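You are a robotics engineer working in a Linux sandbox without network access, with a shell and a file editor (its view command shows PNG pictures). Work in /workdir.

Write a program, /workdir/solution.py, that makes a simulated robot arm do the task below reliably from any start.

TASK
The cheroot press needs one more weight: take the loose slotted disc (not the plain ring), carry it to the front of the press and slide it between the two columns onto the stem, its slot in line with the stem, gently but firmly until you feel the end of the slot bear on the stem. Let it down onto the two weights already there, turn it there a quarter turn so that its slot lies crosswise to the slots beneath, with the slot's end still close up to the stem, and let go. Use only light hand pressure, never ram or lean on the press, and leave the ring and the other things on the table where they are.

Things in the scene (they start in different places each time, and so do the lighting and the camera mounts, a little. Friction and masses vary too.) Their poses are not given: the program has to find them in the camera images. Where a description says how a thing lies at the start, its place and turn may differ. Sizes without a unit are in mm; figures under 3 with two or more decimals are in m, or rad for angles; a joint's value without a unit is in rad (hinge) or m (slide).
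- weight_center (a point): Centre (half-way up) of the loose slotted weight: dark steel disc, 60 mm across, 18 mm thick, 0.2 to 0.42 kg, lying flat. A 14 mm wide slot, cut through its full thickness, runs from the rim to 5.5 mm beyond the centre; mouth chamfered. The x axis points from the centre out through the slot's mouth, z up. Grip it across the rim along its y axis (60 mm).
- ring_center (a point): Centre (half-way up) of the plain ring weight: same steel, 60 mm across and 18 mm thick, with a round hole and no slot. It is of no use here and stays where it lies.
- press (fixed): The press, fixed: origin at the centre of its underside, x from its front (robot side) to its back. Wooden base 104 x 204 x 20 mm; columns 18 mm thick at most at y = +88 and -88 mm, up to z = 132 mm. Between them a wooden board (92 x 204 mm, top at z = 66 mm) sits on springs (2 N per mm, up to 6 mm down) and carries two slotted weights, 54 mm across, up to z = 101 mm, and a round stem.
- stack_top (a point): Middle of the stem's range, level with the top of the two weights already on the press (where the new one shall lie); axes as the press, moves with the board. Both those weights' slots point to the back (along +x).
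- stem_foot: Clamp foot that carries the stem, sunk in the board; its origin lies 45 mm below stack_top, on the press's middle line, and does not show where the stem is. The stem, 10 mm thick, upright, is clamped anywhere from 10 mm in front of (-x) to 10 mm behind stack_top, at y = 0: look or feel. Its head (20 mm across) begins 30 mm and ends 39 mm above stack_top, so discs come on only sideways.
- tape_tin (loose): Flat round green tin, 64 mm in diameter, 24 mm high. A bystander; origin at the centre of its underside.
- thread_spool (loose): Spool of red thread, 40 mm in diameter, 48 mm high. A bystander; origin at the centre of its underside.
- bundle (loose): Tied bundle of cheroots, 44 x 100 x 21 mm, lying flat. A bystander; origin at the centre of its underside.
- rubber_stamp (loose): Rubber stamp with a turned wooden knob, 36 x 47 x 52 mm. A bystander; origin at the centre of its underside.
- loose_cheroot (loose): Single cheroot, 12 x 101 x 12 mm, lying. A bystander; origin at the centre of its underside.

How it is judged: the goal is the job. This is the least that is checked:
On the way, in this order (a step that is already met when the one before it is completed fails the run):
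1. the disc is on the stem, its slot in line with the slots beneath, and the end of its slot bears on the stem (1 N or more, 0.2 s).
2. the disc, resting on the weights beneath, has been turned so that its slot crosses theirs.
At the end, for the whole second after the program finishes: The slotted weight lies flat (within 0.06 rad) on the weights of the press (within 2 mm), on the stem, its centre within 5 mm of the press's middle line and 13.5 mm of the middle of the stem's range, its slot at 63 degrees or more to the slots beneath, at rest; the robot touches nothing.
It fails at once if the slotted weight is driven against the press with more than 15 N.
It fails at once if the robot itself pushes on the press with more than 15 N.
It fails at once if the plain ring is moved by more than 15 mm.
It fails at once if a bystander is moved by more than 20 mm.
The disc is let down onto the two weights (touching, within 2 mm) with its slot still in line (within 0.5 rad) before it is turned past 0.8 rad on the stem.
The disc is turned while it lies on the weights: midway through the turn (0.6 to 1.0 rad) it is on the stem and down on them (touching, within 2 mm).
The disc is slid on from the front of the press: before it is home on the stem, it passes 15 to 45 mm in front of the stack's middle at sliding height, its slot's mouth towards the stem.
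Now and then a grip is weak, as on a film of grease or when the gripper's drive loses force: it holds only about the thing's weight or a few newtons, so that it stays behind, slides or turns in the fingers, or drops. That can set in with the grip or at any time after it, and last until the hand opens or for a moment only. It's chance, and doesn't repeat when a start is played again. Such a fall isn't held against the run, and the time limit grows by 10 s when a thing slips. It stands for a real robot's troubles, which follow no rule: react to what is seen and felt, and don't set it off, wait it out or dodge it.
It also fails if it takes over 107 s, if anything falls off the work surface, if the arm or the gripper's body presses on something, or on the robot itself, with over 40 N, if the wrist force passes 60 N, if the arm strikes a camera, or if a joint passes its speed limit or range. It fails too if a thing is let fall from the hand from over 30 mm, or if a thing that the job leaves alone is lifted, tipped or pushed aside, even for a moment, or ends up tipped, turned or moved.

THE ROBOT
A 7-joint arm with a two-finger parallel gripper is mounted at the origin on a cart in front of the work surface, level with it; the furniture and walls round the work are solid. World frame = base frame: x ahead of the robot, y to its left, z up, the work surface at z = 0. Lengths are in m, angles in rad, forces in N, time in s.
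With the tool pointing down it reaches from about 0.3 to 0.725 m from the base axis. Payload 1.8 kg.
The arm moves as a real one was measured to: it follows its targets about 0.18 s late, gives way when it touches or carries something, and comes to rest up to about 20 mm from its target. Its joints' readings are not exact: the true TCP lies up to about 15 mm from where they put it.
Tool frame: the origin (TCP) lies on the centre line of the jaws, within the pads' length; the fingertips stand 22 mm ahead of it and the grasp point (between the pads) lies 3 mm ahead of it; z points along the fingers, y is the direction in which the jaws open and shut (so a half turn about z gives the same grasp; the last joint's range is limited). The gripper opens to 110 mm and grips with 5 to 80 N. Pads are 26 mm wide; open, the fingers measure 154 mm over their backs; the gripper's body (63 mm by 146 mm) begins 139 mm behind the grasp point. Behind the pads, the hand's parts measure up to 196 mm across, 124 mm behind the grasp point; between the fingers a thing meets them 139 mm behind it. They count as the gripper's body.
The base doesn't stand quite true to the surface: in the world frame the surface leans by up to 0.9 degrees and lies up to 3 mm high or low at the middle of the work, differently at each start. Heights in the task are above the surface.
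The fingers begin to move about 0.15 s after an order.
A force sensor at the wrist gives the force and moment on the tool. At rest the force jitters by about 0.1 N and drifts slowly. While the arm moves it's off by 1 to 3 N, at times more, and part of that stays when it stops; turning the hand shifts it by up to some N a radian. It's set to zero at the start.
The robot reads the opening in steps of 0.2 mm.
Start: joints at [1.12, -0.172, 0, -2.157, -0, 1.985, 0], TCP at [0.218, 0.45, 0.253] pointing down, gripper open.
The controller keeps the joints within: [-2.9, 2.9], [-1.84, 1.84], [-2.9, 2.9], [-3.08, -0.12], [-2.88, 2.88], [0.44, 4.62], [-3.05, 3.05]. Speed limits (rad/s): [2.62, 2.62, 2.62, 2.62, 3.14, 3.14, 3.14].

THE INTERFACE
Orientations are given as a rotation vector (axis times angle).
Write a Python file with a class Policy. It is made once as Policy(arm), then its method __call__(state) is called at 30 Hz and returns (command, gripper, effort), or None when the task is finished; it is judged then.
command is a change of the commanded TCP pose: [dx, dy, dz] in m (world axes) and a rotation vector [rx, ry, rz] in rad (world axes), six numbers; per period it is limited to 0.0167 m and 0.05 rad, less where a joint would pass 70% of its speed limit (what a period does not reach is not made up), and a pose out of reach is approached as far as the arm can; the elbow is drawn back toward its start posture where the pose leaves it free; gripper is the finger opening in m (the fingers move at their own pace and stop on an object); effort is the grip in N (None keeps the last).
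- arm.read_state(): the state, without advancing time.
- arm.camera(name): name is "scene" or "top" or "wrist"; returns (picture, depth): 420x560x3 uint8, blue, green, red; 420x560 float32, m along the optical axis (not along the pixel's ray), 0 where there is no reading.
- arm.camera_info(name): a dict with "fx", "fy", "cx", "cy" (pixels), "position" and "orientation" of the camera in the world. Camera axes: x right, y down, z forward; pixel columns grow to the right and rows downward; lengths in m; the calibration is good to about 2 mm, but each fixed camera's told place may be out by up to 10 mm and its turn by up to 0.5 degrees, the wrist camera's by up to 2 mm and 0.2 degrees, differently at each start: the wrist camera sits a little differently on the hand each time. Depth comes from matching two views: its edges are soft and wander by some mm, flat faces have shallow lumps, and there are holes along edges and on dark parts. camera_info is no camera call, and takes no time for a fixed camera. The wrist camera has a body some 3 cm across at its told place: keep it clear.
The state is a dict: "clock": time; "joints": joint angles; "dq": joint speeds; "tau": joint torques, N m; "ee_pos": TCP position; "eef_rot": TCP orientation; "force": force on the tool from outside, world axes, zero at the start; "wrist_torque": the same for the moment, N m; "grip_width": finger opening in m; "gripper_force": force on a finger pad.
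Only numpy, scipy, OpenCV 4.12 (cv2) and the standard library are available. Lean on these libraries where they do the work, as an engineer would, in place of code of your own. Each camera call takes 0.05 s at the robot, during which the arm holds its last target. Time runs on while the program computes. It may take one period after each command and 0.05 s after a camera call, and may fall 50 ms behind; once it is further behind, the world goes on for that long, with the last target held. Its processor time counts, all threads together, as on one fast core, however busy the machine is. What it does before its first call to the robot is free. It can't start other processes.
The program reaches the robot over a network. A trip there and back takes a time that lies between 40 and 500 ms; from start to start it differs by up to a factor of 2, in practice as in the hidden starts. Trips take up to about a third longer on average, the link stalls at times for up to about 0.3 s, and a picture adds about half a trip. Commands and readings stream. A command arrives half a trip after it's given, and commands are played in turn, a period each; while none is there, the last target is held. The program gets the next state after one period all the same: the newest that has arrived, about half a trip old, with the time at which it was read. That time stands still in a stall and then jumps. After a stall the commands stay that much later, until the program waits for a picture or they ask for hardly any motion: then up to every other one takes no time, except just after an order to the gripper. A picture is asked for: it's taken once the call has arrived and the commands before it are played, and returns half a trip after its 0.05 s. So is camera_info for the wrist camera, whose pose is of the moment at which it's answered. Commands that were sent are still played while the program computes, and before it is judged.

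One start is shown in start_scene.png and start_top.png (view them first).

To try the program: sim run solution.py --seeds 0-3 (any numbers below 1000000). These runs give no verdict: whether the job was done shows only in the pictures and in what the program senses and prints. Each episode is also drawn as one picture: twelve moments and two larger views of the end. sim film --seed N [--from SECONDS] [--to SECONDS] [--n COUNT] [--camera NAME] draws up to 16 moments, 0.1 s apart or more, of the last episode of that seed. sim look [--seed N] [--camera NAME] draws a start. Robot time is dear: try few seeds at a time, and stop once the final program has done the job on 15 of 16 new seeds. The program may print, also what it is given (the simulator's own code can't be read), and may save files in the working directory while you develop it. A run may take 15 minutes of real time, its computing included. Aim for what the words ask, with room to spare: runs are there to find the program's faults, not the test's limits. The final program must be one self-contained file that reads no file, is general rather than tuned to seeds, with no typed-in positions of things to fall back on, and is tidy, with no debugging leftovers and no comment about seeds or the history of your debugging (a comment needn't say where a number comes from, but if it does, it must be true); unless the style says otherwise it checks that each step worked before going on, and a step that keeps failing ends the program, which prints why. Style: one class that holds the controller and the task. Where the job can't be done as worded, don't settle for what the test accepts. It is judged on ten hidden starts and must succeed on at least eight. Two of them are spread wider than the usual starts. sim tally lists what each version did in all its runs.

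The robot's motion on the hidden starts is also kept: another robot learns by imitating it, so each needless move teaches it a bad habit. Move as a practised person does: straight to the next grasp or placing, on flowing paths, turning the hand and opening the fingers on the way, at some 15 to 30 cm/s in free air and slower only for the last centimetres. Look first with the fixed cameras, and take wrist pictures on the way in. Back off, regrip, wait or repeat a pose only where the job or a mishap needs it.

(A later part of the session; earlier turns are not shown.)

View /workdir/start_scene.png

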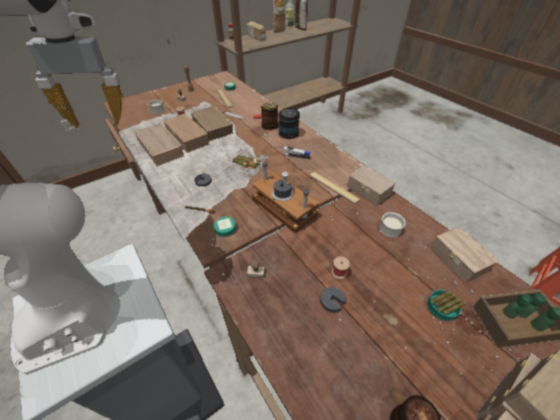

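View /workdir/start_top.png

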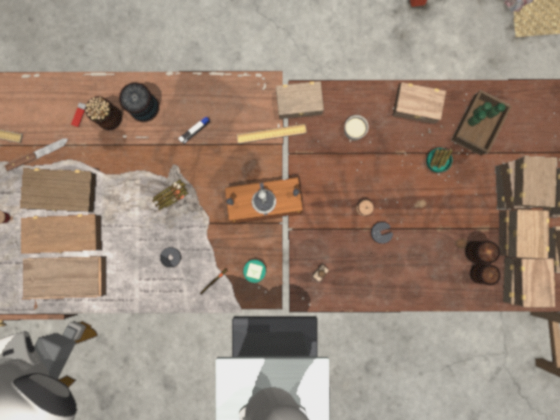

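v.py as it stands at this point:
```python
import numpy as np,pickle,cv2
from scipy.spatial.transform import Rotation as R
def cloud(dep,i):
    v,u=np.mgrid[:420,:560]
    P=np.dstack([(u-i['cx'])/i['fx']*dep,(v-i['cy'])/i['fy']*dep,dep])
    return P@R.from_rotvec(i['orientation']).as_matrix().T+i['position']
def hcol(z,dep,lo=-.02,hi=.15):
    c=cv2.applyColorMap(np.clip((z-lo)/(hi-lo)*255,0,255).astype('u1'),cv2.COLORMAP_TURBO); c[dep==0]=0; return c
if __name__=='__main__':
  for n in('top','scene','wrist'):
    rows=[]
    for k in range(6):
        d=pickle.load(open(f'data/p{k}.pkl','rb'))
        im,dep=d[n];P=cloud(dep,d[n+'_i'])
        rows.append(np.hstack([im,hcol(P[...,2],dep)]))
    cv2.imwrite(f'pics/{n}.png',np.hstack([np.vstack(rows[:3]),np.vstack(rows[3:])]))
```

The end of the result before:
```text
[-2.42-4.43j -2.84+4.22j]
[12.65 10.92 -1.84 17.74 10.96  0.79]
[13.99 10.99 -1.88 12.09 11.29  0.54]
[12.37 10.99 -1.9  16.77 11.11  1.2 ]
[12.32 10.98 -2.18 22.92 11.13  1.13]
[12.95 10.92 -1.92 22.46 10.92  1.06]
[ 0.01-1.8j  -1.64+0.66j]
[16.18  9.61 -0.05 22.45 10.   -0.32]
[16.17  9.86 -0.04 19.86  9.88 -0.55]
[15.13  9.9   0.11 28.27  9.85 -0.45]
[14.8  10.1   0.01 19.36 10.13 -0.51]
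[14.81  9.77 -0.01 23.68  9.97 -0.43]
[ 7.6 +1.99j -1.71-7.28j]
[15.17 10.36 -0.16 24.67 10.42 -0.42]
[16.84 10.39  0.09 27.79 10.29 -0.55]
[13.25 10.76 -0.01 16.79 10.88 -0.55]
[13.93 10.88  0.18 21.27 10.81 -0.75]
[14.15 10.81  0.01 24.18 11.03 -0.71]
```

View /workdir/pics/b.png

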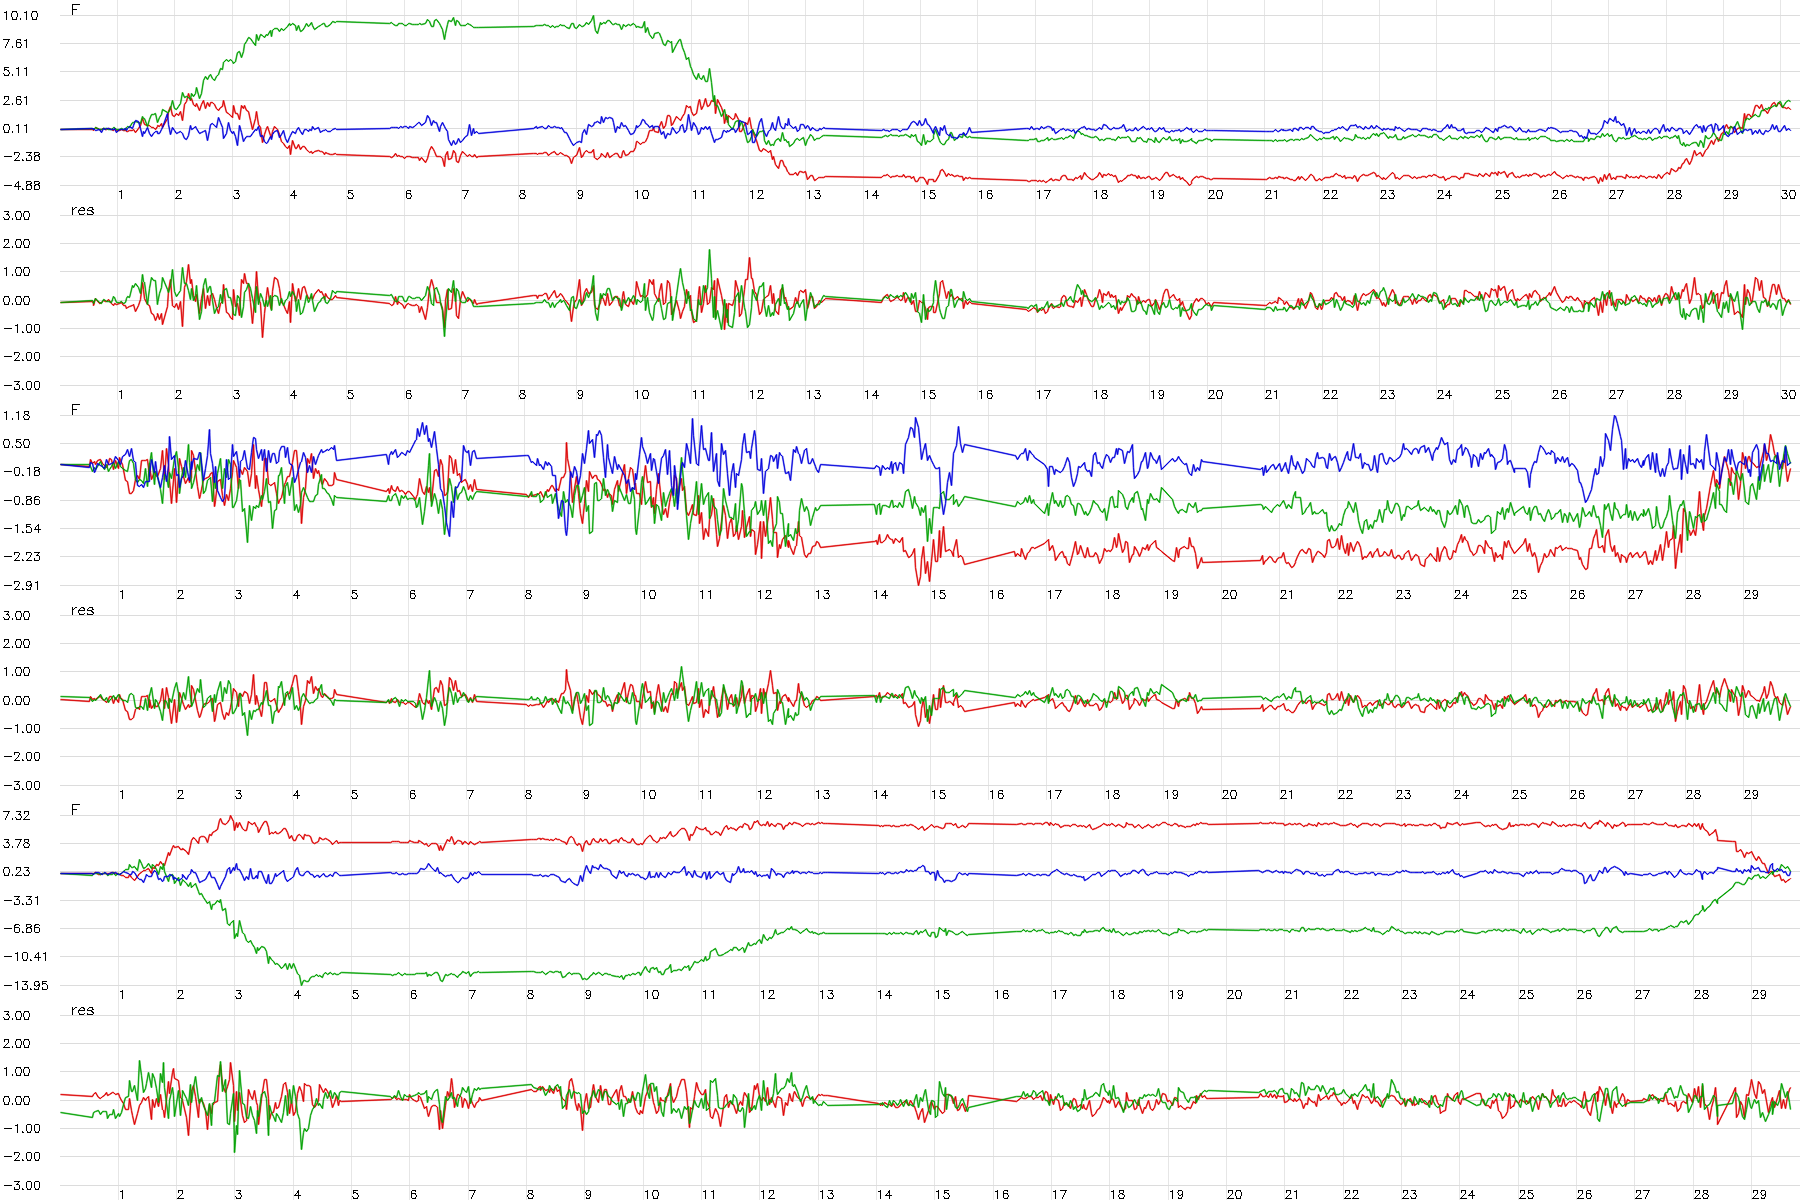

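```bash
cd /workdir; cat > solution.py <<'E'
"""Put the loose slotted weight on the stem of the cheroot press and turn it crosswise.

The top camera gives the rough layout and the wrist camera the fine poses; every
contact with the press is made under force control.

A pose is six numbers: x, y, z, tilt about world x, tilt about world y, yaw (not
wrapped, so that it tells where the last joint stands). The disc's pose is that of
the middle of its top face, with yaw along the slot. The stem's pose is that of the
point where it leaves the stack, with yaw towards the back of the press.
"""
from collections import deque
from types import SimpleNamespace

import cv2
import numpy as np
from scipy import ndimage
from scipy.interpolate import BPoly
from scipy.optimize import least_squares
from scipy.spatial.transform import Rotation

DT = 1 / 30
UP = np.array([0.0, 0.0, 1.0])
FLIP = np.diag([1.0, -1.0, -1.0])  # the tool frame points down

# Sizes of the things and of the hand, m.
DISC_RADIUS, DISC_THICKNESS = 0.030, 0.018
SLOT_HALF_WIDTH, SLOT_END = 0.007, 0.0055
BOARD_HALF_SIZE, BOARD_TOP = (0.046, 0.102), 0.066
STACK_RADIUS, STACK_TOP = 0.027, 0.101
HEAD_RADIUS, HEAD_TOP = 0.010, 0.140
COLUMN_Y = 0.088
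FINGERTIP, FINGER_THICKNESS, PAD_HALF_WIDTH = 0.022, 0.022, 0.013

# How the job is done.
OPEN, SHUT, GRIP = 0.078, 0.030, 45.0
GRIP_DEPTH = 0.0145    # fingertips below the disc's top face
HOVER = 0.080          # wrist pictures are taken this far above the grasp
STAND_OFF = 0.072      # the slide starts this far in front of the stem
SLIDE_GAP = 0.006      # between disc and stack while sliding on
BEAR, KEEP, REST = 4.5, 2.5, 1.2  # N: on the stem, on it while turning, down on the stack
MAX_PUSH = 9.0         # N: a contact above this is broken off
SPEED, YAW_SPEED = 0.28, 1.3
MAX_TWIST = 2.9        # usable range of the last joint
ARM_LAG = 0.18
ATTEMPTS = 5


# ---------------------------------------------------------------- geometry

def wrap(angle):
    return (angle + np.pi) % (2 * np.pi) - np.pi


def heading(yaw):
    return np.array([np.cos(yaw), np.sin(yaw), 0.0])


def azimuth(point):
    return np.arctan2(point[1], point[0])


def capped(vector, length):
    return vector * min(1.0, length / (np.linalg.norm(vector) + 1e-12))


def transform(x=0.0, y=0.0, z=0.0, yaw=0.0):
    return matrix_of([x, y, z, 0.0, 0.0, yaw])


def matrix_of(pose):
    """The 4 x 4 matrix of a pose; its z axis points up."""
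    matrix = np.eye(4)
    matrix[:3, :3] = Rotation.from_euler("zyx", [pose[5], pose[4], pose[3]]).as_matrix()
    matrix[:3, 3] = pose[:3]
    return matrix


def pose_of(matrix, near_yaw=0.0):
    yaw, tilt_y, tilt_x = Rotation.from_matrix(matrix[:3, :3]).as_euler("zyx")
    return np.r_[matrix[:3, 3], tilt_x, tilt_y, near_yaw + wrap(yaw - near_yaw)]


def relative(frame, pose):
    """`pose` as seen from `frame`."""
    return pose_of(np.linalg.inv(matrix_of(frame)) @ matrix_of(pose))


def shifted(pose, x=0.0, y=0.0, z=0.0, yaw=0.0):
    """`pose` moved and turned along its own axes."""
    return pose_of(matrix_of(pose) @ transform(x, y, z, yaw), pose[5] + yaw)


def progress(duration, ramp):
    """Shares 0..1 of a move, one per period, with rounded speed ramps at both ends."""
    time = (np.arange(max(2, int(np.ceil(duration / DT)))) + 0.5) * DT
    edge = np.minimum(time, time[::-1]) / ramp
    speed = np.sin(np.pi / 2 * np.minimum(edge, 1.0)) ** 2
    return np.cumsum(speed) / speed.sum()


def curve(points):
    """Points along the Bezier curve with these control points."""
    return BPoly(np.array(points)[:, None, :], [0, 1])(np.linspace(0, 1, 120))


# ---------------------------------------------------------------- vision

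def make_view(picture, depth, info, camera_to_world=None):
    if camera_to_world is None:
        camera_to_world = camera_matrix(info)
    axes, eye = camera_to_world[:3, :3], camera_to_world[:3, 3]
    row, col = np.indices(depth.shape, dtype=np.float32)
    rays = np.dstack([(col - info["cx"]) / info["fx"], (row - info["cy"]) / info["fy"],
                      np.ones_like(row)])
    points = (rays * np.where(depth > 0, depth, np.nan)[..., None]) @ axes.T + eye
    return SimpleNamespace(picture=picture, points=points.astype(np.float32),
                           axes=axes, eye=eye, info=info)


def camera_matrix(info):
    matrix = np.eye(4)
    matrix[:3, :3] = Rotation.from_rotvec(info["orientation"]).as_matrix()
    matrix[:3, 3] = info["position"]
    return matrix


def seen_at(view, image, points, interpolation=cv2.INTER_LINEAR):
    """The values of `image` at the pixels on which a grid of world points falls."""
    local = ((points - view.eye) @ view.axes).astype(np.float32)
    col = local[..., 0] / local[..., 2] * np.float32(view.info["fx"]) + np.float32(view.info["cx"])
    row = local[..., 1] / local[..., 2] * np.float32(view.info["fy"]) + np.float32(view.info["cy"])
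    outside = (np.nan,) * 4 if image.dtype == np.float32 else 0
    return cv2.remap(image, col, row, interpolation, borderValue=outside)


def points_near(view, centre, radius, half_height):
    offset = view.points - np.float32(centre)
    near = (offset[..., 0] ** 2 + offset[..., 1] ** 2 < radius ** 2) & (abs(offset[..., 2]) < half_height)
    return view.points[near].astype(float)


def fit_plane(points, tolerance, max_tilt):
    """Largest near-level plane z = a x + b y + c (RANSAC): (a, b, c) and its inliers, or None."""
    if len(points) < 60:
        return None
    rng = np.random.default_rng(0)
    rows = np.c_[points[:, :2], np.ones(len(points))]
    triples = rng.integers(len(points), size=(150, 3))
    planes = (np.linalg.pinv(rows[triples]) @ points[triples, 2:])[..., 0]
    planes = planes[np.hypot(planes[:, 0], planes[:, 1]) < np.tan(max_tilt)]
    if not len(planes):
        return None
    some = slice(None, None, len(points) // 1500 + 1)
    plane = planes[(abs(rows[some] @ planes.T - points[some, 2:]) < tolerance).sum(0).argmax()]
    for _ in range(3):
        inliers = abs(rows @ plane - points[:, 2]) < tolerance
        plane = np.linalg.lstsq(rows[inliers], points[inliers, 2], rcond=None)[0]
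    return plane, inliers


def pose_on(plane, x, y, yaw):
    return np.array([x, y, plane @ [x, y, 1.0], np.arctan(plane[1]), -np.arctan(plane[0]), yaw])


# Outlines, as signed distances (negative inside).

def slot_outline(x, y):
    chamfer = np.clip(x - 0.023, 0.0, 0.005) * 0.6
    return np.maximum(abs(y) - SLOT_HALF_WIDTH - chamfer, -SLOT_END - x)


def disc_outline(x, y):
    return np.maximum(np.hypot(x, y) - DISC_RADIUS, -slot_outline(x, y))


def stack_outline(x, y):
    return np.maximum(np.hypot(x, y) - STACK_RADIUS, -slot_outline(x + 0.010, y))


def head_outline(x, y):
    return np.hypot(x, y) - HEAD_RADIUS


def board_outline(x, y):
    return np.maximum(abs(x) - BOARD_HALF_SIZE[0], abs(y) - BOARD_HALF_SIZE[1])


def fit_outline(view, guess, outline, size, reach, yaws=(0.0,), band=0.003, cell=0.001):
    """Fit a flat face's outline in the plane of `guess`, up to `reach` from it.

    Each cell of the plane is face (+1), seen to lie lower (-1), or hidden (0).
    Returns the face's pose, and the cells with their coordinates in that pose.
    """
    half, slack = int((size + 0.006) / cell), int(reach / cell)
    x, y = np.mgrid[-half - slack:half + slack + 1, -half - slack:half + slack + 1] * cell
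    frame = matrix_of(guess)
    grid = np.dstack([x, y]) @ frame[:3, :2].T + frame[:3, 3]
    height = (seen_at(view, view.points, grid, cv2.INTER_NEAREST) - frame[:3, 3]) @ frame[:3, 2]
    cells = np.where(height < band, np.clip(3 + 2 * height / band, -1, 1), 0).astype(np.float32)

    def local(x, y, place):
        cos, sin, dx, dy = np.cos(place[2]), np.sin(place[2]), x - place[0], y - place[1]
        return cos * dx + sin * dy, cos * dy - sin * dx

    window = np.mgrid[-half:half + 1, -half:half + 1] * cell
    matches = []
    for yaw in yaws:
        distance = outline(*local(*window, (0, 0, yaw)))
        template = (-np.sign(distance) * (distance < 0.006)).astype(np.float32)
        _, score, _, (col, row) = cv2.minMaxLoc(cv2.matchTemplate(cells, template, cv2.TM_CCORR))
        matches.append((score, (row - slack) * cell, (col - slack) * cell, yaw))
    place = np.r_[max(matches)[1:], 0.0]

    edge = (cells != 0) & (abs(outline(*local(x, y, place))) < 0.006)
    if edge.sum() > 30:
        ex, ey, seen, start = x[edge], y[edge], cells[edge], place
        place = least_squares(
            lambda p: np.r_[np.tanh((outline(*local(ex, ey, p)) - p[3]) / (1.2 * cell)) + seen,
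                            5 * (p[2] - start[2])],
            start, x_scale=[cell, cell, 0.03, cell], xtol=1e-3, ftol=1e-4, max_nfev=15).x
    return shifted(guess, place[0], place[1], 0.0, place[2]), cells, local(x, y, place)


def agreement(cells, distance):
    """How well the cells bear out an outline: 1 at best, 0 or less if they don't."""
    inside, around = cells[distance < -0.0015], cells[(distance > 0.002) & (distance < 0.006)]
    return min(inside.sum() / max(np.count_nonzero(inside), 0.4 * inside.size, 1),
               -around.sum() / max(np.count_nonzero(around), 0.4 * around.size, 1))


def measure_disc(view, guess, reach=0.03, half_height=0.03):
    """The pose of the slotted disc near `guess` in a close view, or None."""
    points = points_near(view, guess[:3], DISC_RADIUS + reach, half_height)
    for _ in range(4):
        found = fit_plane(points, 0.0015, 0.6)
        if found is None:
            return None
        plane, inliers = found
        pose, cells, (x, y) = fit_outline(view, pose_on(plane, guess[0], guess[1], 0.0), disc_outline,
                                          DISC_RADIUS, reach, np.arange(0, 2 * np.pi, np.pi / 12))
        slot = cells[(slot_outline(x, y) < -0.002) & (x > 0.010) & (x < DISC_RADIUS)]
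        if agreement(cells, disc_outline(x, y)) > 0.8 and slot.sum() < -0.5 * np.count_nonzero(slot):
            return pose
        points = points[~inliers]
    return None


def measure_stem(view, guess):
    """The pose of the stem near `guess` in a close view, and the stack's middle; or None."""
    drop = STACK_TOP - BOARD_TOP
    found = fit_plane(points_near(view, guess[:3] - drop * UP, 0.09, 0.028), 0.0015, 0.1)
    if found is None:
        return None
    board, cells, (x, y) = fit_outline(view, pose_on(found[0], guess[0], guess[1], guess[5]),
                                       board_outline, 0.115, 0.044, (-0.06, 0.0, 0.06), cell=0.002)
    if agreement(cells, board_outline(x, y)) < 0.7:
        return None
    stack = shifted(board, z=drop)
    head, cells, (x, y) = fit_outline(view, shifted(stack, z=HEAD_TOP - STACK_TOP - 0.002),
                                      head_outline, HEAD_RADIUS, 0.018, band=0.005)
    if agreement(cells, head_outline(x, y)) < 0.6:
        return None
    along, across = relative(stack, head)[:2]
    return shifted(stack, along, across / 2), stack


def height_map(view):
    """The work surface's plane in a wide view, and each pixel's height above it."""
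    points = view.points
    on_table = (points[..., 0] > 0.25) & (np.hypot(points[..., 0], points[..., 1]) < 0.8)
    found = fit_plane(points[on_table & (abs(points[..., 2]) < 0.04)][::5].astype(float), 0.004, 0.06)
    plane = found[0] if found else np.zeros(3)
    height = np.nan_to_num(points[..., 2] - points[..., :2] @ plane[:2] - plane[2])
    return plane, cv2.medianBlur(height.astype(np.float32), 3) * on_table


def spot_press(view, height):
    """The rough pose of the stack's top in the top view, or None."""
    labels, _ = ndimage.label((height > 0.045) & (height < 0.17))
    best, best_misfit = None, 0.06
    for label, box in enumerate(ndimage.find_objects(labels), 1):
        blob = (labels[box] == label) & np.isfinite(view.points[box][..., 0])
        if blob.sum() < 500:
            continue
        centre, sides, angle = cv2.minAreaRect(view.points[box][blob][:, :2])
        yaw = np.radians(angle) + (np.pi / 2 if sides[0] > sides[1] else 0.0)
        misfit = (abs(np.sort(sides) - 2 * np.array(BOARD_HALF_SIZE)).sum()
                  + abs(np.percentile(height[box][blob], [50, 93]) - [BOARD_TOP, STACK_TOP]).sum())
        if misfit < best_misfit:
            best, best_misfit = np.r_[centre, STACK_TOP, 0.0, 0.0, wrap(2 * yaw) / 2], misfit
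    return best


def spot_discs(view, plane, height):
    """Rough poses of steel discs on the work surface, the most clearly slotted one first."""
    cell = 0.002
    x, y = np.mgrid[0.2:0.82:cell, -0.7:0.7:cell]
    grid = np.dstack([x, y, plane[0] * x + plane[1] * y + plane[2] + DISC_THICKNESS])
    lab = cv2.cvtColor(seen_at(view, view.picture, grid), cv2.COLOR_BGR2LAB).astype(np.float32)
    raised = np.nan_to_num(seen_at(view, height, grid))
    steel = (np.clip((15 - np.hypot(lab[..., 1] - 128, lab[..., 2] - 127)) / 6, 0, 1)
             * np.clip((185 - lab[..., 0]) / 40, 0, 1)
             * np.clip((raised - 0.003) / 0.006, 0, 1) * (raised < 0.045))
    radius = np.hypot(*np.mgrid[-21:22, -21:22]) * cell
    face = (radius > 0.010) & (radius < DISC_RADIUS)
    around = (radius > DISC_RADIUS + 0.001) & (radius < 0.040)
    score = cv2.filter2D(steel, -1, face / face.sum() - around / around.sum())
    angles = np.radians(np.arange(0, 360, 2))[:, None]
    radii = np.linspace(0.013, 0.024, 6) / cell
    discs = []
    while len(discs) < 4 and score.max() > 0.4:
        row, col = np.unravel_index(score.argmax(), score.shape)
        likeness = score[row, col]
        cv2.circle(score, (int(col), int(row)), int(0.05 / cell), 0, -1)
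        ring = cv2.remap(lab, np.float32(col + radii * np.sin(angles)),
                         np.float32(row + radii * np.cos(angles)), cv2.INTER_LINEAR).mean(1)
        odd = np.linalg.norm((ring - np.median(ring, 0)) * [0.4, 1, 1], axis=1)
        odd = ndimage.gaussian_filter1d(odd, 5, mode="wrap")
        pose = np.array([x[row, col], y[row, col], DISC_THICKNESS, 0, 0, angles[odd.argmax(), 0]])
        discs.append((likeness * min(odd.max(), 12.0), pose))
    return [pose for _, pose in sorted(discs, key=lambda disc: -disc[0])]


# ---------------------------------------------------------------- controller and task

class Policy:
    """The task is a generator that yields one command a period. A RuntimeError is a mishap."""

    def __init__(self, arm):
        self.arm = arm
        self.steps = self.task()
        self.state = None
        self.hand = None              # measured pose
        self.goal = None              # pose at which the hand should be
        self.target = None            # pose commanded: the goal less the arm's offset
        self.offset = np.zeros(6)     # how far the arm stays from its target
        self.followed = None          # where an arm with only the lag would be
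        self.in_transit = deque()     # (target, goal) sent but not yet seen in the readings
        self.fresh = False
        self.opening = OPEN
        self.forces = deque(maxlen=4)
        self.force_offset = np.zeros(3)
        self.offset_fit = np.zeros((3, 4))
        self.zero_axes = None
        self.wrist_info = self.mount = None
        self.disc = self.stem = self.stack = self.pick_place = self.clutter = None
        self.hold = None              # the disc's pose in the hand
        self.holding = False
        self.seated = False           # it has borne on the stem and lies on the stack

    def __call__(self, state):
        self.sense(state)
        command = next(self.steps, None)
        return None if command is None else (command, self.opening, GRIP)

    # ------------------------------------------------------------ sensing

    def sense(self, state):
        self.fresh = self.state is None or state["clock"] > self.state["clock"]
        self.state = state
        frame = np.eye(4)
        frame[:3, :3] = Rotation.from_rotvec(state["eef_rot"]).as_matrix() @ FLIP
        frame[:3, 3] = state["ee_pos"]
        self.hand = pose_of(frame, azimuth(state["ee_pos"]) - state["joints"][6])
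        if self.zero_axes is None:
            self.zero_axes = frame[:3, :3]
        self.turned = frame[:3, :3] - self.zero_axes
        if self.fresh:
            self.forces.append(state["force"] - self.turned @ self.force_offset)
        self.force = np.mean(self.forces, axis=0)

    def learn_force_offset(self):
        """The sensor's offset turns with the hand; fit it from level forces in free air."""
        rows = self.turned[:2]
        self.offset_fit += rows.T @ np.c_[rows, self.state["force"][:2]]
        self.force_offset = np.linalg.solve(self.offset_fit[:, :3] + 0.2 * np.eye(3), self.offset_fit[:, 3])

    def look(self):
        """Let the hand come to rest and take a wrist picture."""
        yield from self.pause(ARM_LAG + 0.07)
        picture, depth = self.arm.camera("wrist")
        self.sense(self.arm.read_state())
        self.in_transit.extend([(self.target, self.goal)] * self.in_transit.maxlen)
        self.followed = self.target.copy()
        self.offset = self.hand - self.target
        self.goal = self.hand.copy()
        self.in_transit.extend([(self.target, self.goal)] * self.in_transit.maxlen)
        return make_view(picture, depth, self.wrist_info, matrix_of(self.hand) @ self.mount)

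    def held_disc(self):
        return pose_of(matrix_of(self.hand) @ matrix_of(self.hold))

    def hand_for(self, disc):
        """The hand's pose that puts the held disc at `disc`."""
        return pose_of(matrix_of(disc) @ np.linalg.inv(matrix_of(self.hold)), disc[5])

    # ------------------------------------------------------------ motion

    def step(self, goal, free=(1, 1, 1, 1, 1, 1)):
        """One period towards `goal`. Along the `free` axes the arm's offset is made up."""
        target_then, goal_then = self.in_transit[0]
        self.followed += (target_then - self.followed) * DT / ARM_LAG
        if self.fresh:
            # A wrong delay looks like an offset along the motion, so trust that part less.
            pace = max((goal - self.goal) / DT, (target_then - self.followed) / ARM_LAG,
                       (goal - goal_then) / (DT * len(self.in_transit)), key=lambda v: v[:3] @ v[:3] + v[5] ** 2 / 100)
            error = self.hand - self.followed - self.offset
            speed = np.linalg.norm(pace[:3])
            along = pace[:3] * (pace[:3] @ error[:3]) / (speed ** 2 + 0.012 ** 2)
            error[:3] -= along
            error[5] /= 1 + (pace[5] / 0.1) ** 2
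            self.offset += error * free * DT / 0.3 / (1 + (speed / 0.09) ** 2)
        self.goal = np.array(goal)
        change = self.goal - self.offset - self.target
        target = self.target + np.r_[capped(change[:3], 0.016), capped(change[3:], 0.049)]
        turn = Rotation.from_matrix(matrix_of(target)[:3, :3] @ matrix_of(self.target)[:3, :3].T)
        command = np.r_[target[:3] - self.target[:3], turn.as_rotvec()]
        self.target = target
        self.in_transit.append((target, self.goal))
        yield command
        if self.holding and self.state["grip_width"] < 2 * DISC_RADIUS - 0.008:
            self.holding = False
            raise RuntimeError("the disc slipped out of the fingers")

    def pause(self, duration):
        for _ in range(round(duration / DT)):
            yield from self.step(self.goal, free=0)

    def move(self, end, via=(), speed=SPEED, turn_from=0.0, in_air=True):
        """Flow along a curve to `end`, turning the hand on the way."""
        start = self.goal.copy()
        path = curve([start[:3], *via, end[:3]])
        length = np.r_[0.0, np.cumsum(np.linalg.norm(np.diff(path, axis=0), axis=1) + 1e-9)]
        cruise = max(length[-1] / speed, np.linalg.norm(end[3:] - start[3:]) / YAW_SPEED / (1 - turn_from))
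        ramp = np.clip(cruise, 0.25, 0.5)
        for share in progress(cruise + ramp, ramp):
            position = [np.interp(share * length[-1], length, axis) for axis in path.T]
            turned = max(0.0, (share - turn_from) / (1 - turn_from))
            yield from self.step(np.r_[position, start[3:] + turned * (end[3:] - start[3:])])
            if in_air and self.fresh and self.hand[2] > 0.07:
                self.learn_force_offset()
            if np.linalg.norm(self.force) > MAX_PUSH + 2:
                raise RuntimeError("the hand ran into something")

    def give(self, wanted, gain=0.0016, fastest=0.009):
        """This period's shift of the goal that brings the force on the hand towards `wanted`."""
        if np.linalg.norm(self.force) > MAX_PUSH:
            raise RuntimeError("the press pushed back too hard")
        return capped(gain * (self.force - wanted), fastest) * DT

    def set_fingers(self, opening):
        """Open or shut the fingers and wait until they are there or stopped."""
        self.holding = False
        self.opening = opening
        for _ in range(round(2.5 / DT)):
            yield from self.step(self.goal, free=0)
            if opening == SHUT and self.state["gripper_force"] > 0.6 * GRIP:
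                return
            if abs(self.state["grip_width"] - opening) < 0.006:
                return

    # ------------------------------------------------------------ the task

    def task(self):
        if not self.survey():
            return
        for attempt in range(ATTEMPTS):
            try:
                if attempt:
                    yield from self.recover()
                yield from self.pick()
                if not self.seated:
                    yield from self.carry()
                    yield from self.slide_on()
                    yield from self.bear_on_stem()
                    yield from self.let_down()
                yield from self.turn_crosswise()
                yield from self.let_go()
                print("done: the disc lies crosswise on the stack")
                return
            except RuntimeError as mishap:
                print(f"mishap at {self.state['clock']:.1f} s: {mishap}")
        print(f"giving up after {ATTEMPTS} attempts")

    def survey(self):
        """Find the press and the disc from above; note the camera's mount and the link's delay."""
        self.goal, self.target, self.followed = self.hand.copy(), self.hand.copy(), self.hand.copy()
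        before = self.arm.read_state()["clock"]
        self.wrist_info = self.arm.camera_info("wrist")
        trip = np.clip(self.arm.read_state()["clock"] - before, 0.04, 0.6)
        self.mount = np.linalg.inv(matrix_of(self.hand)) @ camera_matrix(self.wrist_info)
        periods = round(trip / DT) + 1
        self.in_transit = deque([(self.target, self.goal)] * periods, maxlen=periods)
        for _ in range(3):
            view = make_view(*self.arm.camera("top"), self.arm.camera_info("top"))
            plane, height = height_map(view)
            self.stem = self.stack = spot_press(view, height)
            discs = spot_discs(view, plane, height)
            if self.stem is not None and discs:
                self.disc = discs[0]
                clutter = view.points[(height > 0.009) & (height < 0.2)][:, :2]
                self.clutter = clutter[np.linalg.norm(clutter - self.disc[:2], axis=1) > DISC_RADIUS + 0.008]
                return True
        print("giving up: the top camera doesn't show both the press and the disc")
        return False

    def on_stack(self, disc):
        place = relative(self.stack, disc)
        return np.hypot(*place[:2]) < 0.04 and abs(place[2] - DISC_THICKNESS) < 0.008

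    def grasp_pose(self, disc):
        """Across the rim, camera over the mouth; turned off that only for the joint or for room."""
        yaws = azimuth(disc) + np.linspace(-MAX_TWIST, MAX_TWIST, 581)
        skew = abs(wrap(yaws - disc[5]))
        cost = skew + 0.02 * abs(yaws - self.hand[5]) + 10 * (abs(skew - np.pi / 2) < 0.6)
        if not self.on_stack(disc):
            near = self.clutter - disc[:2]
            near = near[np.linalg.norm(near, axis=1) < 0.075]
            along = near @ [np.cos(yaws), np.sin(yaws)]
            across = near @ [-np.sin(yaws), np.cos(yaws)]
            cost += 0.04 * ((abs(along) < PAD_HALF_WIDTH + 0.006)
                            & (abs(across) < OPEN / 2 + FINGER_THICKNESS + 0.004)).sum(0)
        return shifted(np.r_[disc[:5], yaws[cost.argmin()]], z=FINGERTIP - GRIP_DEPTH)

    def go_above(self, pose):
        """Move over `pose`, staying above the press until the hand is there."""
        end = shifted(pose, z=HOVER)
        way = end[:3] - self.goal[:3]
        via = []
        if np.hypot(*way[:2]) > 0.04:
            via = [np.r_[self.goal[:2] + 0.5 * way[:2], 0.23], np.r_[end[:2], 0.23]]
            via[0][:2] *= max(1.0, 0.40 / np.hypot(*via[0][:2]))
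        yield from self.move(end, via)

    def pick(self):
        """Take a close look at the disc on the way down, and grip it."""
        for _ in range(2):
            if np.linalg.norm(self.goal[:2] - self.disc[:2]) > 0.03 or abs(self.goal[5] - self.grasp_pose(self.disc)[5]) > 0.8:
                yield from self.go_above(self.grasp_pose(self.disc))
                disc = measure_disc((yield from self.look()), self.disc)
                if disc is None:
                    raise RuntimeError("the slotted disc is not where it was expected")
                if self.pick_place is None:
                    self.clutter = self.clutter + (disc - self.disc)[:2]
                    self.pick_place = disc
                self.disc = disc
        grasp = self.grasp_pose(self.disc)
        yield from self.move(shifted(grasp, z=0.005), [shifted(grasp, z=0.05)[:3], shifted(grasp, z=0.03)[:3]],
                             speed=0.14, in_air=False)
        for period in range(round(2.5 / DT)):
            yield from self.step(self.goal + capped(grasp - self.goal, 0.012 * DT))
            miss = relative(grasp, self.hand)
            if period * DT > 0.3 and (abs(miss[:3]) < [0.004, 0.004, 0.002]).all() or self.force[2] > 3:
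                break
        yield from self.set_fingers(SHUT)
        if abs(self.state["grip_width"] - 2 * DISC_RADIUS) > 0.005:
            raise RuntimeError("the fingers did not close on the disc's rim")
        self.holding = True
        self.hold = relative(self.hand, self.disc)
        self.hold[1] = 0.0

    def carry(self):
        """Bring the disc round the columns to the front of the stem, and measure both."""
        if self.on_stack(self.disc):
            yield from self.move(shifted(self.goal, z=SLIDE_GAP + 0.003), speed=0.02, in_air=False)
        else:
            if abs(self.hold[5]) > 0.65:
                raise RuntimeError("there was only room for a grip that doesn't suit the press")
            end = self.hand_for(shifted(self.stem, -STAND_OFF - 0.01, 0, DISC_THICKNESS + SLIDE_GAP + 0.012))
            start = self.goal[:3]
            columns = np.array([shifted(self.stack, y=y)[:2] for y in (-COLUMN_Y, 0, COLUMN_Y)])
            side = relative(self.stack, self.goal)[1]
            for swing in np.arange(0.10, 0.26, 0.02):
                via = [np.r_[start[:2], end[2] - 0.01], np.r_[start[:2], end[2] + 0.01],
                       np.r_[shifted(self.stack, -swing, 0.6 * side)[:2], end[2]],
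                       np.r_[shifted(self.stack, -swing, 0.1 * side)[:2], end[2]]]
                path = curve([start, *via, end[:3]])
                if np.linalg.norm(path[:, None, :2] - columns[::2], axis=2).min() > 0.095:
                    break
            else:
                via = [np.r_[start[:2], 0.24], np.r_[start[:2], 0.24], np.r_[end[:2], 0.24]]
            yield from self.move(end, via, turn_from=0.08)
        view = yield from self.look()
        disc = measure_disc(view, self.held_disc(), reach=0.02, half_height=0.02)
        if disc is None:
            raise RuntimeError("the disc can't be seen squarely in the fingers")
        self.hold = relative(self.hand, disc)
        if (abs(self.hold[0]) > 0.011 or self.hold[2] < 0.006 - FINGERTIP
                or np.hypot(*self.hold[3:5]) > 0.15 or abs(self.hold[5]) > 0.65):
            raise RuntimeError("the disc has shifted in the fingers")
        self.find_stem(view)

    def find_stem(self, view):
        found = measure_stem(view, self.stack)
        if found is None:
            raise RuntimeError("the press can't be made out")
        self.stem, self.stack = found

    def slide_on(self):
        """Slide the slot over the stem until its end is just short of it."""
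        start, stop = self.goal.copy(), -0.003
        along = relative(self.stem, self.held_disc())[0]
        line = lambda x: self.hand_for(shifted(self.stem, x, 0, DISC_THICKNESS + SLIDE_GAP))
        aside = start - line(along)
        speed, since, lined_up = 0.0, 0.0, along > -0.035
        while along < stop:
            since += DT
            miss = relative(self.stem, self.held_disc()) - [0, 0, DISC_THICKNESS + SLIDE_GAP, 0, 0, 0]
            lined_up |= since > 0.9 and abs(miss[1] + 0.025 * miss[5]) < 0.0025 and abs(miss[2]) < 0.003
            if not lined_up and since > 5:
                raise RuntimeError("the disc won't line up with the stem")
            # The mouth waits short of the stem's head until the slot is seen to be in line.
            room = stop - along if lined_up else max(0.0, -0.043 - along)
            wanted = min(0.035, 1.8 * room + 0.006 * lined_up)
            speed = min(wanted, speed + 0.1 * DT)
            along += speed * DT
            fade = np.cos(np.pi / 2 * min(1.0, since / 0.7)) ** 2
            sideways = float(miss[0] < -0.028)
            yield from self.step(line(along) + fade * aside, free=(sideways, sideways, 1, 1, 1, 1))
            push = self.force @ matrix_of(self.stem)[:3, :3]
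            if push[0] < -2.5 and miss[0] > -0.005:
                return
            if np.hypot(*push[:2]) > 5.5 or abs(push[2]) > 8:
                raise RuntimeError("the disc caught on the way onto the stem")

    def bear_on_stem(self):
        """Press the slot's end on the stem until it has been felt there for a while."""
        axes = matrix_of(self.stem)[:3, :3]
        felt = 0.0
        for _ in range(round(5 / DT)):
            push = self.force @ axes
            shift = self.give(axes @ [-BEAR, 0.0, push[2]])
            yield from self.step(self.goal + np.r_[shift, 0, 0, 0], free=(0, 0, 1, 0, 0, 0))
            along = relative(self.stem, self.held_disc())[0]
            felt = felt + DT * self.fresh if -push[0] > 0.6 * BEAR and along > -0.005 else 0.0
            if felt > 0.35:
                return
            if along > 0.006:
                break
        raise RuntimeError("the slot's end was not felt to bear on the stem")

    def let_down(self):
        """Lower the disc along the stem until the stack carries it."""
        axes = matrix_of(self.stem)[:3, :3]
        for _ in range(round(5 / DT)):
            gap = relative(self.stem, self.held_disc())[2] - DISC_THICKNESS
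            shift = self.give(axes @ [-KEEP, 0.0, REST + 1.5], gain=0.002, fastest=0.011)
            yield from self.step(self.goal + np.r_[shift, 0, 0, 0], free=0)
            if self.force[2] > 0.3 * REST and gap < 0.002:
                self.seated = True
                return
            if gap < -0.006:
                break
        raise RuntimeError("the stack was not felt to carry the disc")

    def turn_crosswise(self):
        """Turn the disc about the stem, keeping it down and the slot's end up to the stem."""
        disc = self.held_disc()
        now = relative(self.stem, disc)[5]
        angle = (np.pi / 2 if now > -0.5 else -np.pi / 2) - now
        pivot, start = np.r_[disc[:3], self.stem[3:]], self.goal.copy()
        arm = np.linalg.inv(matrix_of(pivot)) @ matrix_of(np.r_[self.hand[:3], start[3:]])
        given = np.r_[start[:3] - self.hand[:3], 0, 0, 0]

        def turn_to(share):
            slot = heading(self.held_disc()[5])
            given[:3] += self.give(REST * UP - KEEP * slot)
            goal = pose_of(matrix_of(pivot) @ transform(yaw=share * angle) @ arm, start[5] + share * angle)
            yield from self.step(goal + given, free=(0, 0, 0, 0, 0, 1))
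            return -self.force @ slot

        for _ in range(round(3 / DT)):
            if self.force[2] > 0.0:
                break
            yield from turn_to(0.0)
        for share in progress(abs(angle) / 0.9 + 0.5, 0.5):
            yield from turn_to(share)
        for _ in range(round(2.5 / DT)):
            push = yield from turn_to(1.0)
            place = relative(self.stem, self.held_disc())
            if abs(abs(place[5]) - np.pi / 2) < 0.06 and push > 0.5 * KEEP and np.hypot(*place[:2]) < 0.004:
                break

    def let_go(self):
        """Open the hand, lift it clear and check the result."""
        self.disc = self.held_disc()
        yield from self.set_fingers(OPEN)
        yield from self.move(shifted(self.goal, z=0.065), speed=0.15, in_air=False)
        view = yield from self.look()
        disc = measure_disc(view, self.disc)
        if disc is None:
            raise RuntimeError("the disc can't be seen on the stack")
        self.disc = disc
        self.find_stem(view)
        place = relative(self.stem, disc)
        if not self.on_stack(disc) or np.hypot(*place[3:5]) > 0.06:
            raise RuntimeError("the disc does not lie flat on the stack")
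        if abs(abs(place[5]) - np.pi / 2) > 0.25 or (abs(place[:2]) > 0.004).any():
            raise RuntimeError("the disc is not crosswise and close up to the stem")

    def recover(self):
        raise RuntimeError("todo")
        yield
E
cat > dev.py <<'E'
import sys,pickle,os
src=open('/workdir/solution.py').read()
tail='''

import pickle as _pk, os as _os, time as _time
_Base=Policy
np.set_printoptions(precision=4,suppress=True,linewidth=160)
class Policy(_Base):
    def __init__(s,arm):
        s.log=[];s.views=[];s.phase='';s.marks=[]
        for n in ('pick','carry','slide_on','bear_on_stem','let_down','turn_crosswise','let_go','recover','set_fingers'):
            setattr(s,n,s._wrap(n,getattr(s,n)))
        super().__init__(arm)
    def _wrap(s,n,f):
        def g(*a,**k):
            if n!='set_fingers': s.phase=n; s.t0=s.state['clock']; s.fm=0
            s.marks.append((n,s.state['clock']))
            r=yield from f(*a,**k)
            if n=='pick': print('pick %.1f'%s.state['clock'],'hold',s.hold*1e3//1,'w %.4f'%s.state['grip_width'],'F',s.force.round(1),'tr',s.in_transit.maxlen)
            elif n=='carry': print('carry %.1f'%s.state['clock'],'hold',s.hold*1e3//1,'stem',(relative(s.stack,s.stem)[:2]*1e3).round(1),'F',s.force.round(1))
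            elif n=='let_go': print('END %.1f'%s.state['clock'],(relative(s.stem,s.disc)*1e3).round(1))
            elif n in('slide_on','bear_on_stem','let_down','turn_crosswise'): print(n,'%.1f'%s.state['clock'],(relative(s.stem,s.held_disc())*1e3).round(1),'Fmax %.1f'%s.fm)
            return r
        return g
    def look(s,*a,**k):
        v=yield from super().look(*a,**k)
        s.views.append((s.phase,s.state['clock'],v,s.hand.copy(),s.disc,s.stack,s.hold)); return v
    def __call__(s,st):
        r=super().__call__(st)
        s.fm=max(getattr(s,'fm',0),np.linalg.norm(s.force))
        if r is None:
            key='%04d'%(abs(s.views[0][4][1])*1e4+abs(s.views[0][4][0])*1e4) if s.views else 'x'
            print('log',key);_pk.dump((s.log,s.views,s.marks),open('/workdir/data/r%s.pkl'%key,'wb'))
            return r
        s.log.append(dict(st=st,hand=s.hand,goal=s.goal.copy(),target=s.target.copy(),off=s.offset.copy(),F=s.force,phase=s.phase,rel=relative(s.stem,s.held_disc()) if s.hold is not None else np.zeros(6)))
        return s.inject(r)
    def inject(s,r): return r
'''
extra=open(sys.argv[1]).read() if len(sys.argv)>1 else ''
open('/workdir/dev_run.py','w').write(src+tail+extra)
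E
cat > t5.py <<'E'
import pickle,glob,time
from solution import *
np.set_printoptions(precision=4,suppress=True)
for k in range(6):
    d=pickle.load(open(f'data/p{k}.pkl','rb'));t=time.time()
    v=make_view(*d['top'],d['top_i']);pl,h=height_map(v);print(spot_press(v,h),spot_discs(v,pl,h),time.time()-t)
for f,k in (('q5210',1),('q4205',2),('q5045',0)):
    d=pickle.load(open(f'data/p{k}.pkl','rb'));v=make_view(*d['top'],d['top_i']);pl,h=height_map(v);p=spot_press(v,h);dd=spot_discs(v,pl,h)[0]
    log,pics=pickle.load(open(f'data/{f}.pkl','rb'))
    for j,(a,i,st,_) in enumerate(pics):
        t=time.time();v=make_view(*a,i)
        print(measure_disc(v,dd) if j<2 else measure_stem(v,p),time.time()-t)
E
OMP_NUM_THREADS=1 python3 t5.py
```

```text
Traceback (most recent call last):
  File "/workdir/t5.py", line 6, in <module>
    v=make_view(*d['top'],d['top_i']);pl,h=height_map(v);print(spot_press(v,h),spot_discs(v,pl,h),time.time()-t)
                                                               ~~~~~~~~~~^^^^^
  File "/workdir/solution.py", line 285, in spot_press
    centre, sides, angle = cv2.minAreaRect(view.points[box][blob][:, :2])
                           ~~~~~~~~~~~~~~~^^^^^^^^^^^^^^^^^^^^^^^^^^^^^^^
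cv2.error: OpenCV(4.12.0) /io/opencv/modules/imgproc/src/convhull.cpp:143: error: (-215:Assertion failed) total >= 0 && (depth == CV_32F || depth == CV_32S) in function 'convexHull'
```

```bash
cd /workdir; sed -i 's/cv2.minAreaRect(view.points\[box\]\[blob\]\[:, :2\])/cv2.minAreaRect(view.points[box][blob][:, :2].copy())/' solution.py; OMP_NUM_THREADS=1 python3 t5.py; wc solution.py
```

```text
[ 0.5758 -0.0049  0.101   0.      0.     -0.2093] [array([0.504 , 0.382 , 0.018 , 0.    , 0.    , 0.6283]), array([ 0.472, -0.258,  0.018,  0.   ,  0.   ,  1.501])] 0.2286086082458496
[ 0.6494 -0.0535  0.101   0.      0.     -0.246 ] [array([ 0.52  , -0.25  ,  0.018 ,  0.    ,  0.    ,  5.2709]), array([0.504 , 0.294 , 0.018 , 0.    , 0.    , 0.9425])] 0.07620477676391602
[0.6381 0.153  0.101  0.     0.     0.2152] [array([0.42  , 0.314 , 0.018 , 0.    , 0.    , 3.6652]), array([ 0.402 , -0.2   ,  0.018 ,  0.    ,  0.    ,  2.3736])] 0.06707954406738281
[0.5263 0.0348 0.101  0.     0.     0.0269] [array([ 0.544 , -0.344 ,  0.018 ,  0.    ,  0.    ,  1.2217]), array([0.446 , 0.306 , 0.018 , 0.    , 0.    , 0.9076])] 0.06290960311889648
[ 0.5586 -0.0531  0.101   0.      0.     -0.2149] [array([ 0.448 , -0.292 ,  0.018 ,  0.    ,  0.    ,  3.3161]), array([0.472 , 0.316 , 0.018 , 0.    , 0.    , 1.3614])] 0.08718705177307129
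[ 0.6244  0.117   0.101   0.      0.     -0.1224] [array([ 0.364 , -0.312 ,  0.018 ,  0.    ,  0.    ,  1.0123]), array([0.468 , 0.284 , 0.018 , 0.    , 0.    , 1.1519])] 0.07643508911132812
[ 0.5244 -0.2628  0.0271 -0.0159 -0.0151  5.2183] 0.10180330276489258
[ 0.5243 -0.2608  0.027  -0.0124 -0.0186  5.2257] 0.0899496078491211
(array([ 0.6569, -0.063 ,  0.1147, -0.0095, -0.0235, -0.2454]), array([ 0.651 , -0.0612,  0.1146, -0.0095, -0.0235, -0.2454])) 0.04254579544067383
(array([ 0.6562, -0.0613,  0.1142, -0.0087, -0.0232, -0.2427]), array([ 0.6501, -0.0598,  0.1141, -0.0087, -0.0232, -0.2427])) 0.03663182258605957
(array([ 0.6563, -0.0616,  0.1137, -0.0092, -0.024 , -0.2394]), array([ 0.6506, -0.0602,  0.1136, -0.0092, -0.024 , -0.2394])) 0.036376953125
[ 0.442   0.3024  0.0293  0.0003 -0.0257  3.5905] 0.11297249794006348
[ 0.4389  0.3041  0.0285 -0.0007 -0.0186  3.5876] 0.09922194480895996
(array([ 0.6511,  0.1343,  0.1128, -0.0123, -0.0144,  0.2227]), array([ 0.6547,  0.135 ,  0.1129, -0.0123, -0.0144,  0.2227])) 0.03560137748718262
(array([ 0.6504,  0.1362,  0.1118, -0.0112, -0.0141,  0.2234]), array([ 0.6541,  0.137 ,  0.1119, -0.0112, -0.0141,  0.2234])) 0.039475202560424805
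(array([ 0.6508,  0.136 ,  0.1115, -0.0117, -0.0145,  0.2191]), array([ 0.6546,  0.1368,  0.1115, -0.0117, -0.0145,  0.2191])) 0.03563046455383301
[ 0.509   0.3817  0.0287  0.0133 -0.0313  0.6178] 0.08522629737854004
[ 0.5068  0.3829  0.0287  0.0094 -0.0323  0.621 ] 0.07091403007507324
(array([ 0.578 , -0.0157,  0.1099, -0.0089, -0.0269, -0.2116]), array([ 0.5762, -0.0153,  0.1098, -0.0089, -0.0269, -0.2116])) 0.033411502838134766
(array([ 0.5773, -0.0128,  0.1094, -0.0059, -0.0275, -0.2045]), array([ 0.5752, -0.0123,  0.1093, -0.0059, -0.0275, -0.2045])) 0.030016183853149414
(array([ 0.5771, -0.0133,  0.1088, -0.0069, -0.0271, -0.2054]), array([ 0.5755, -0.0128,  0.1088, -0.0069, -0.0271, -0.2054])) 0.0406801700592041
  703  3964 33561 solution.py
```

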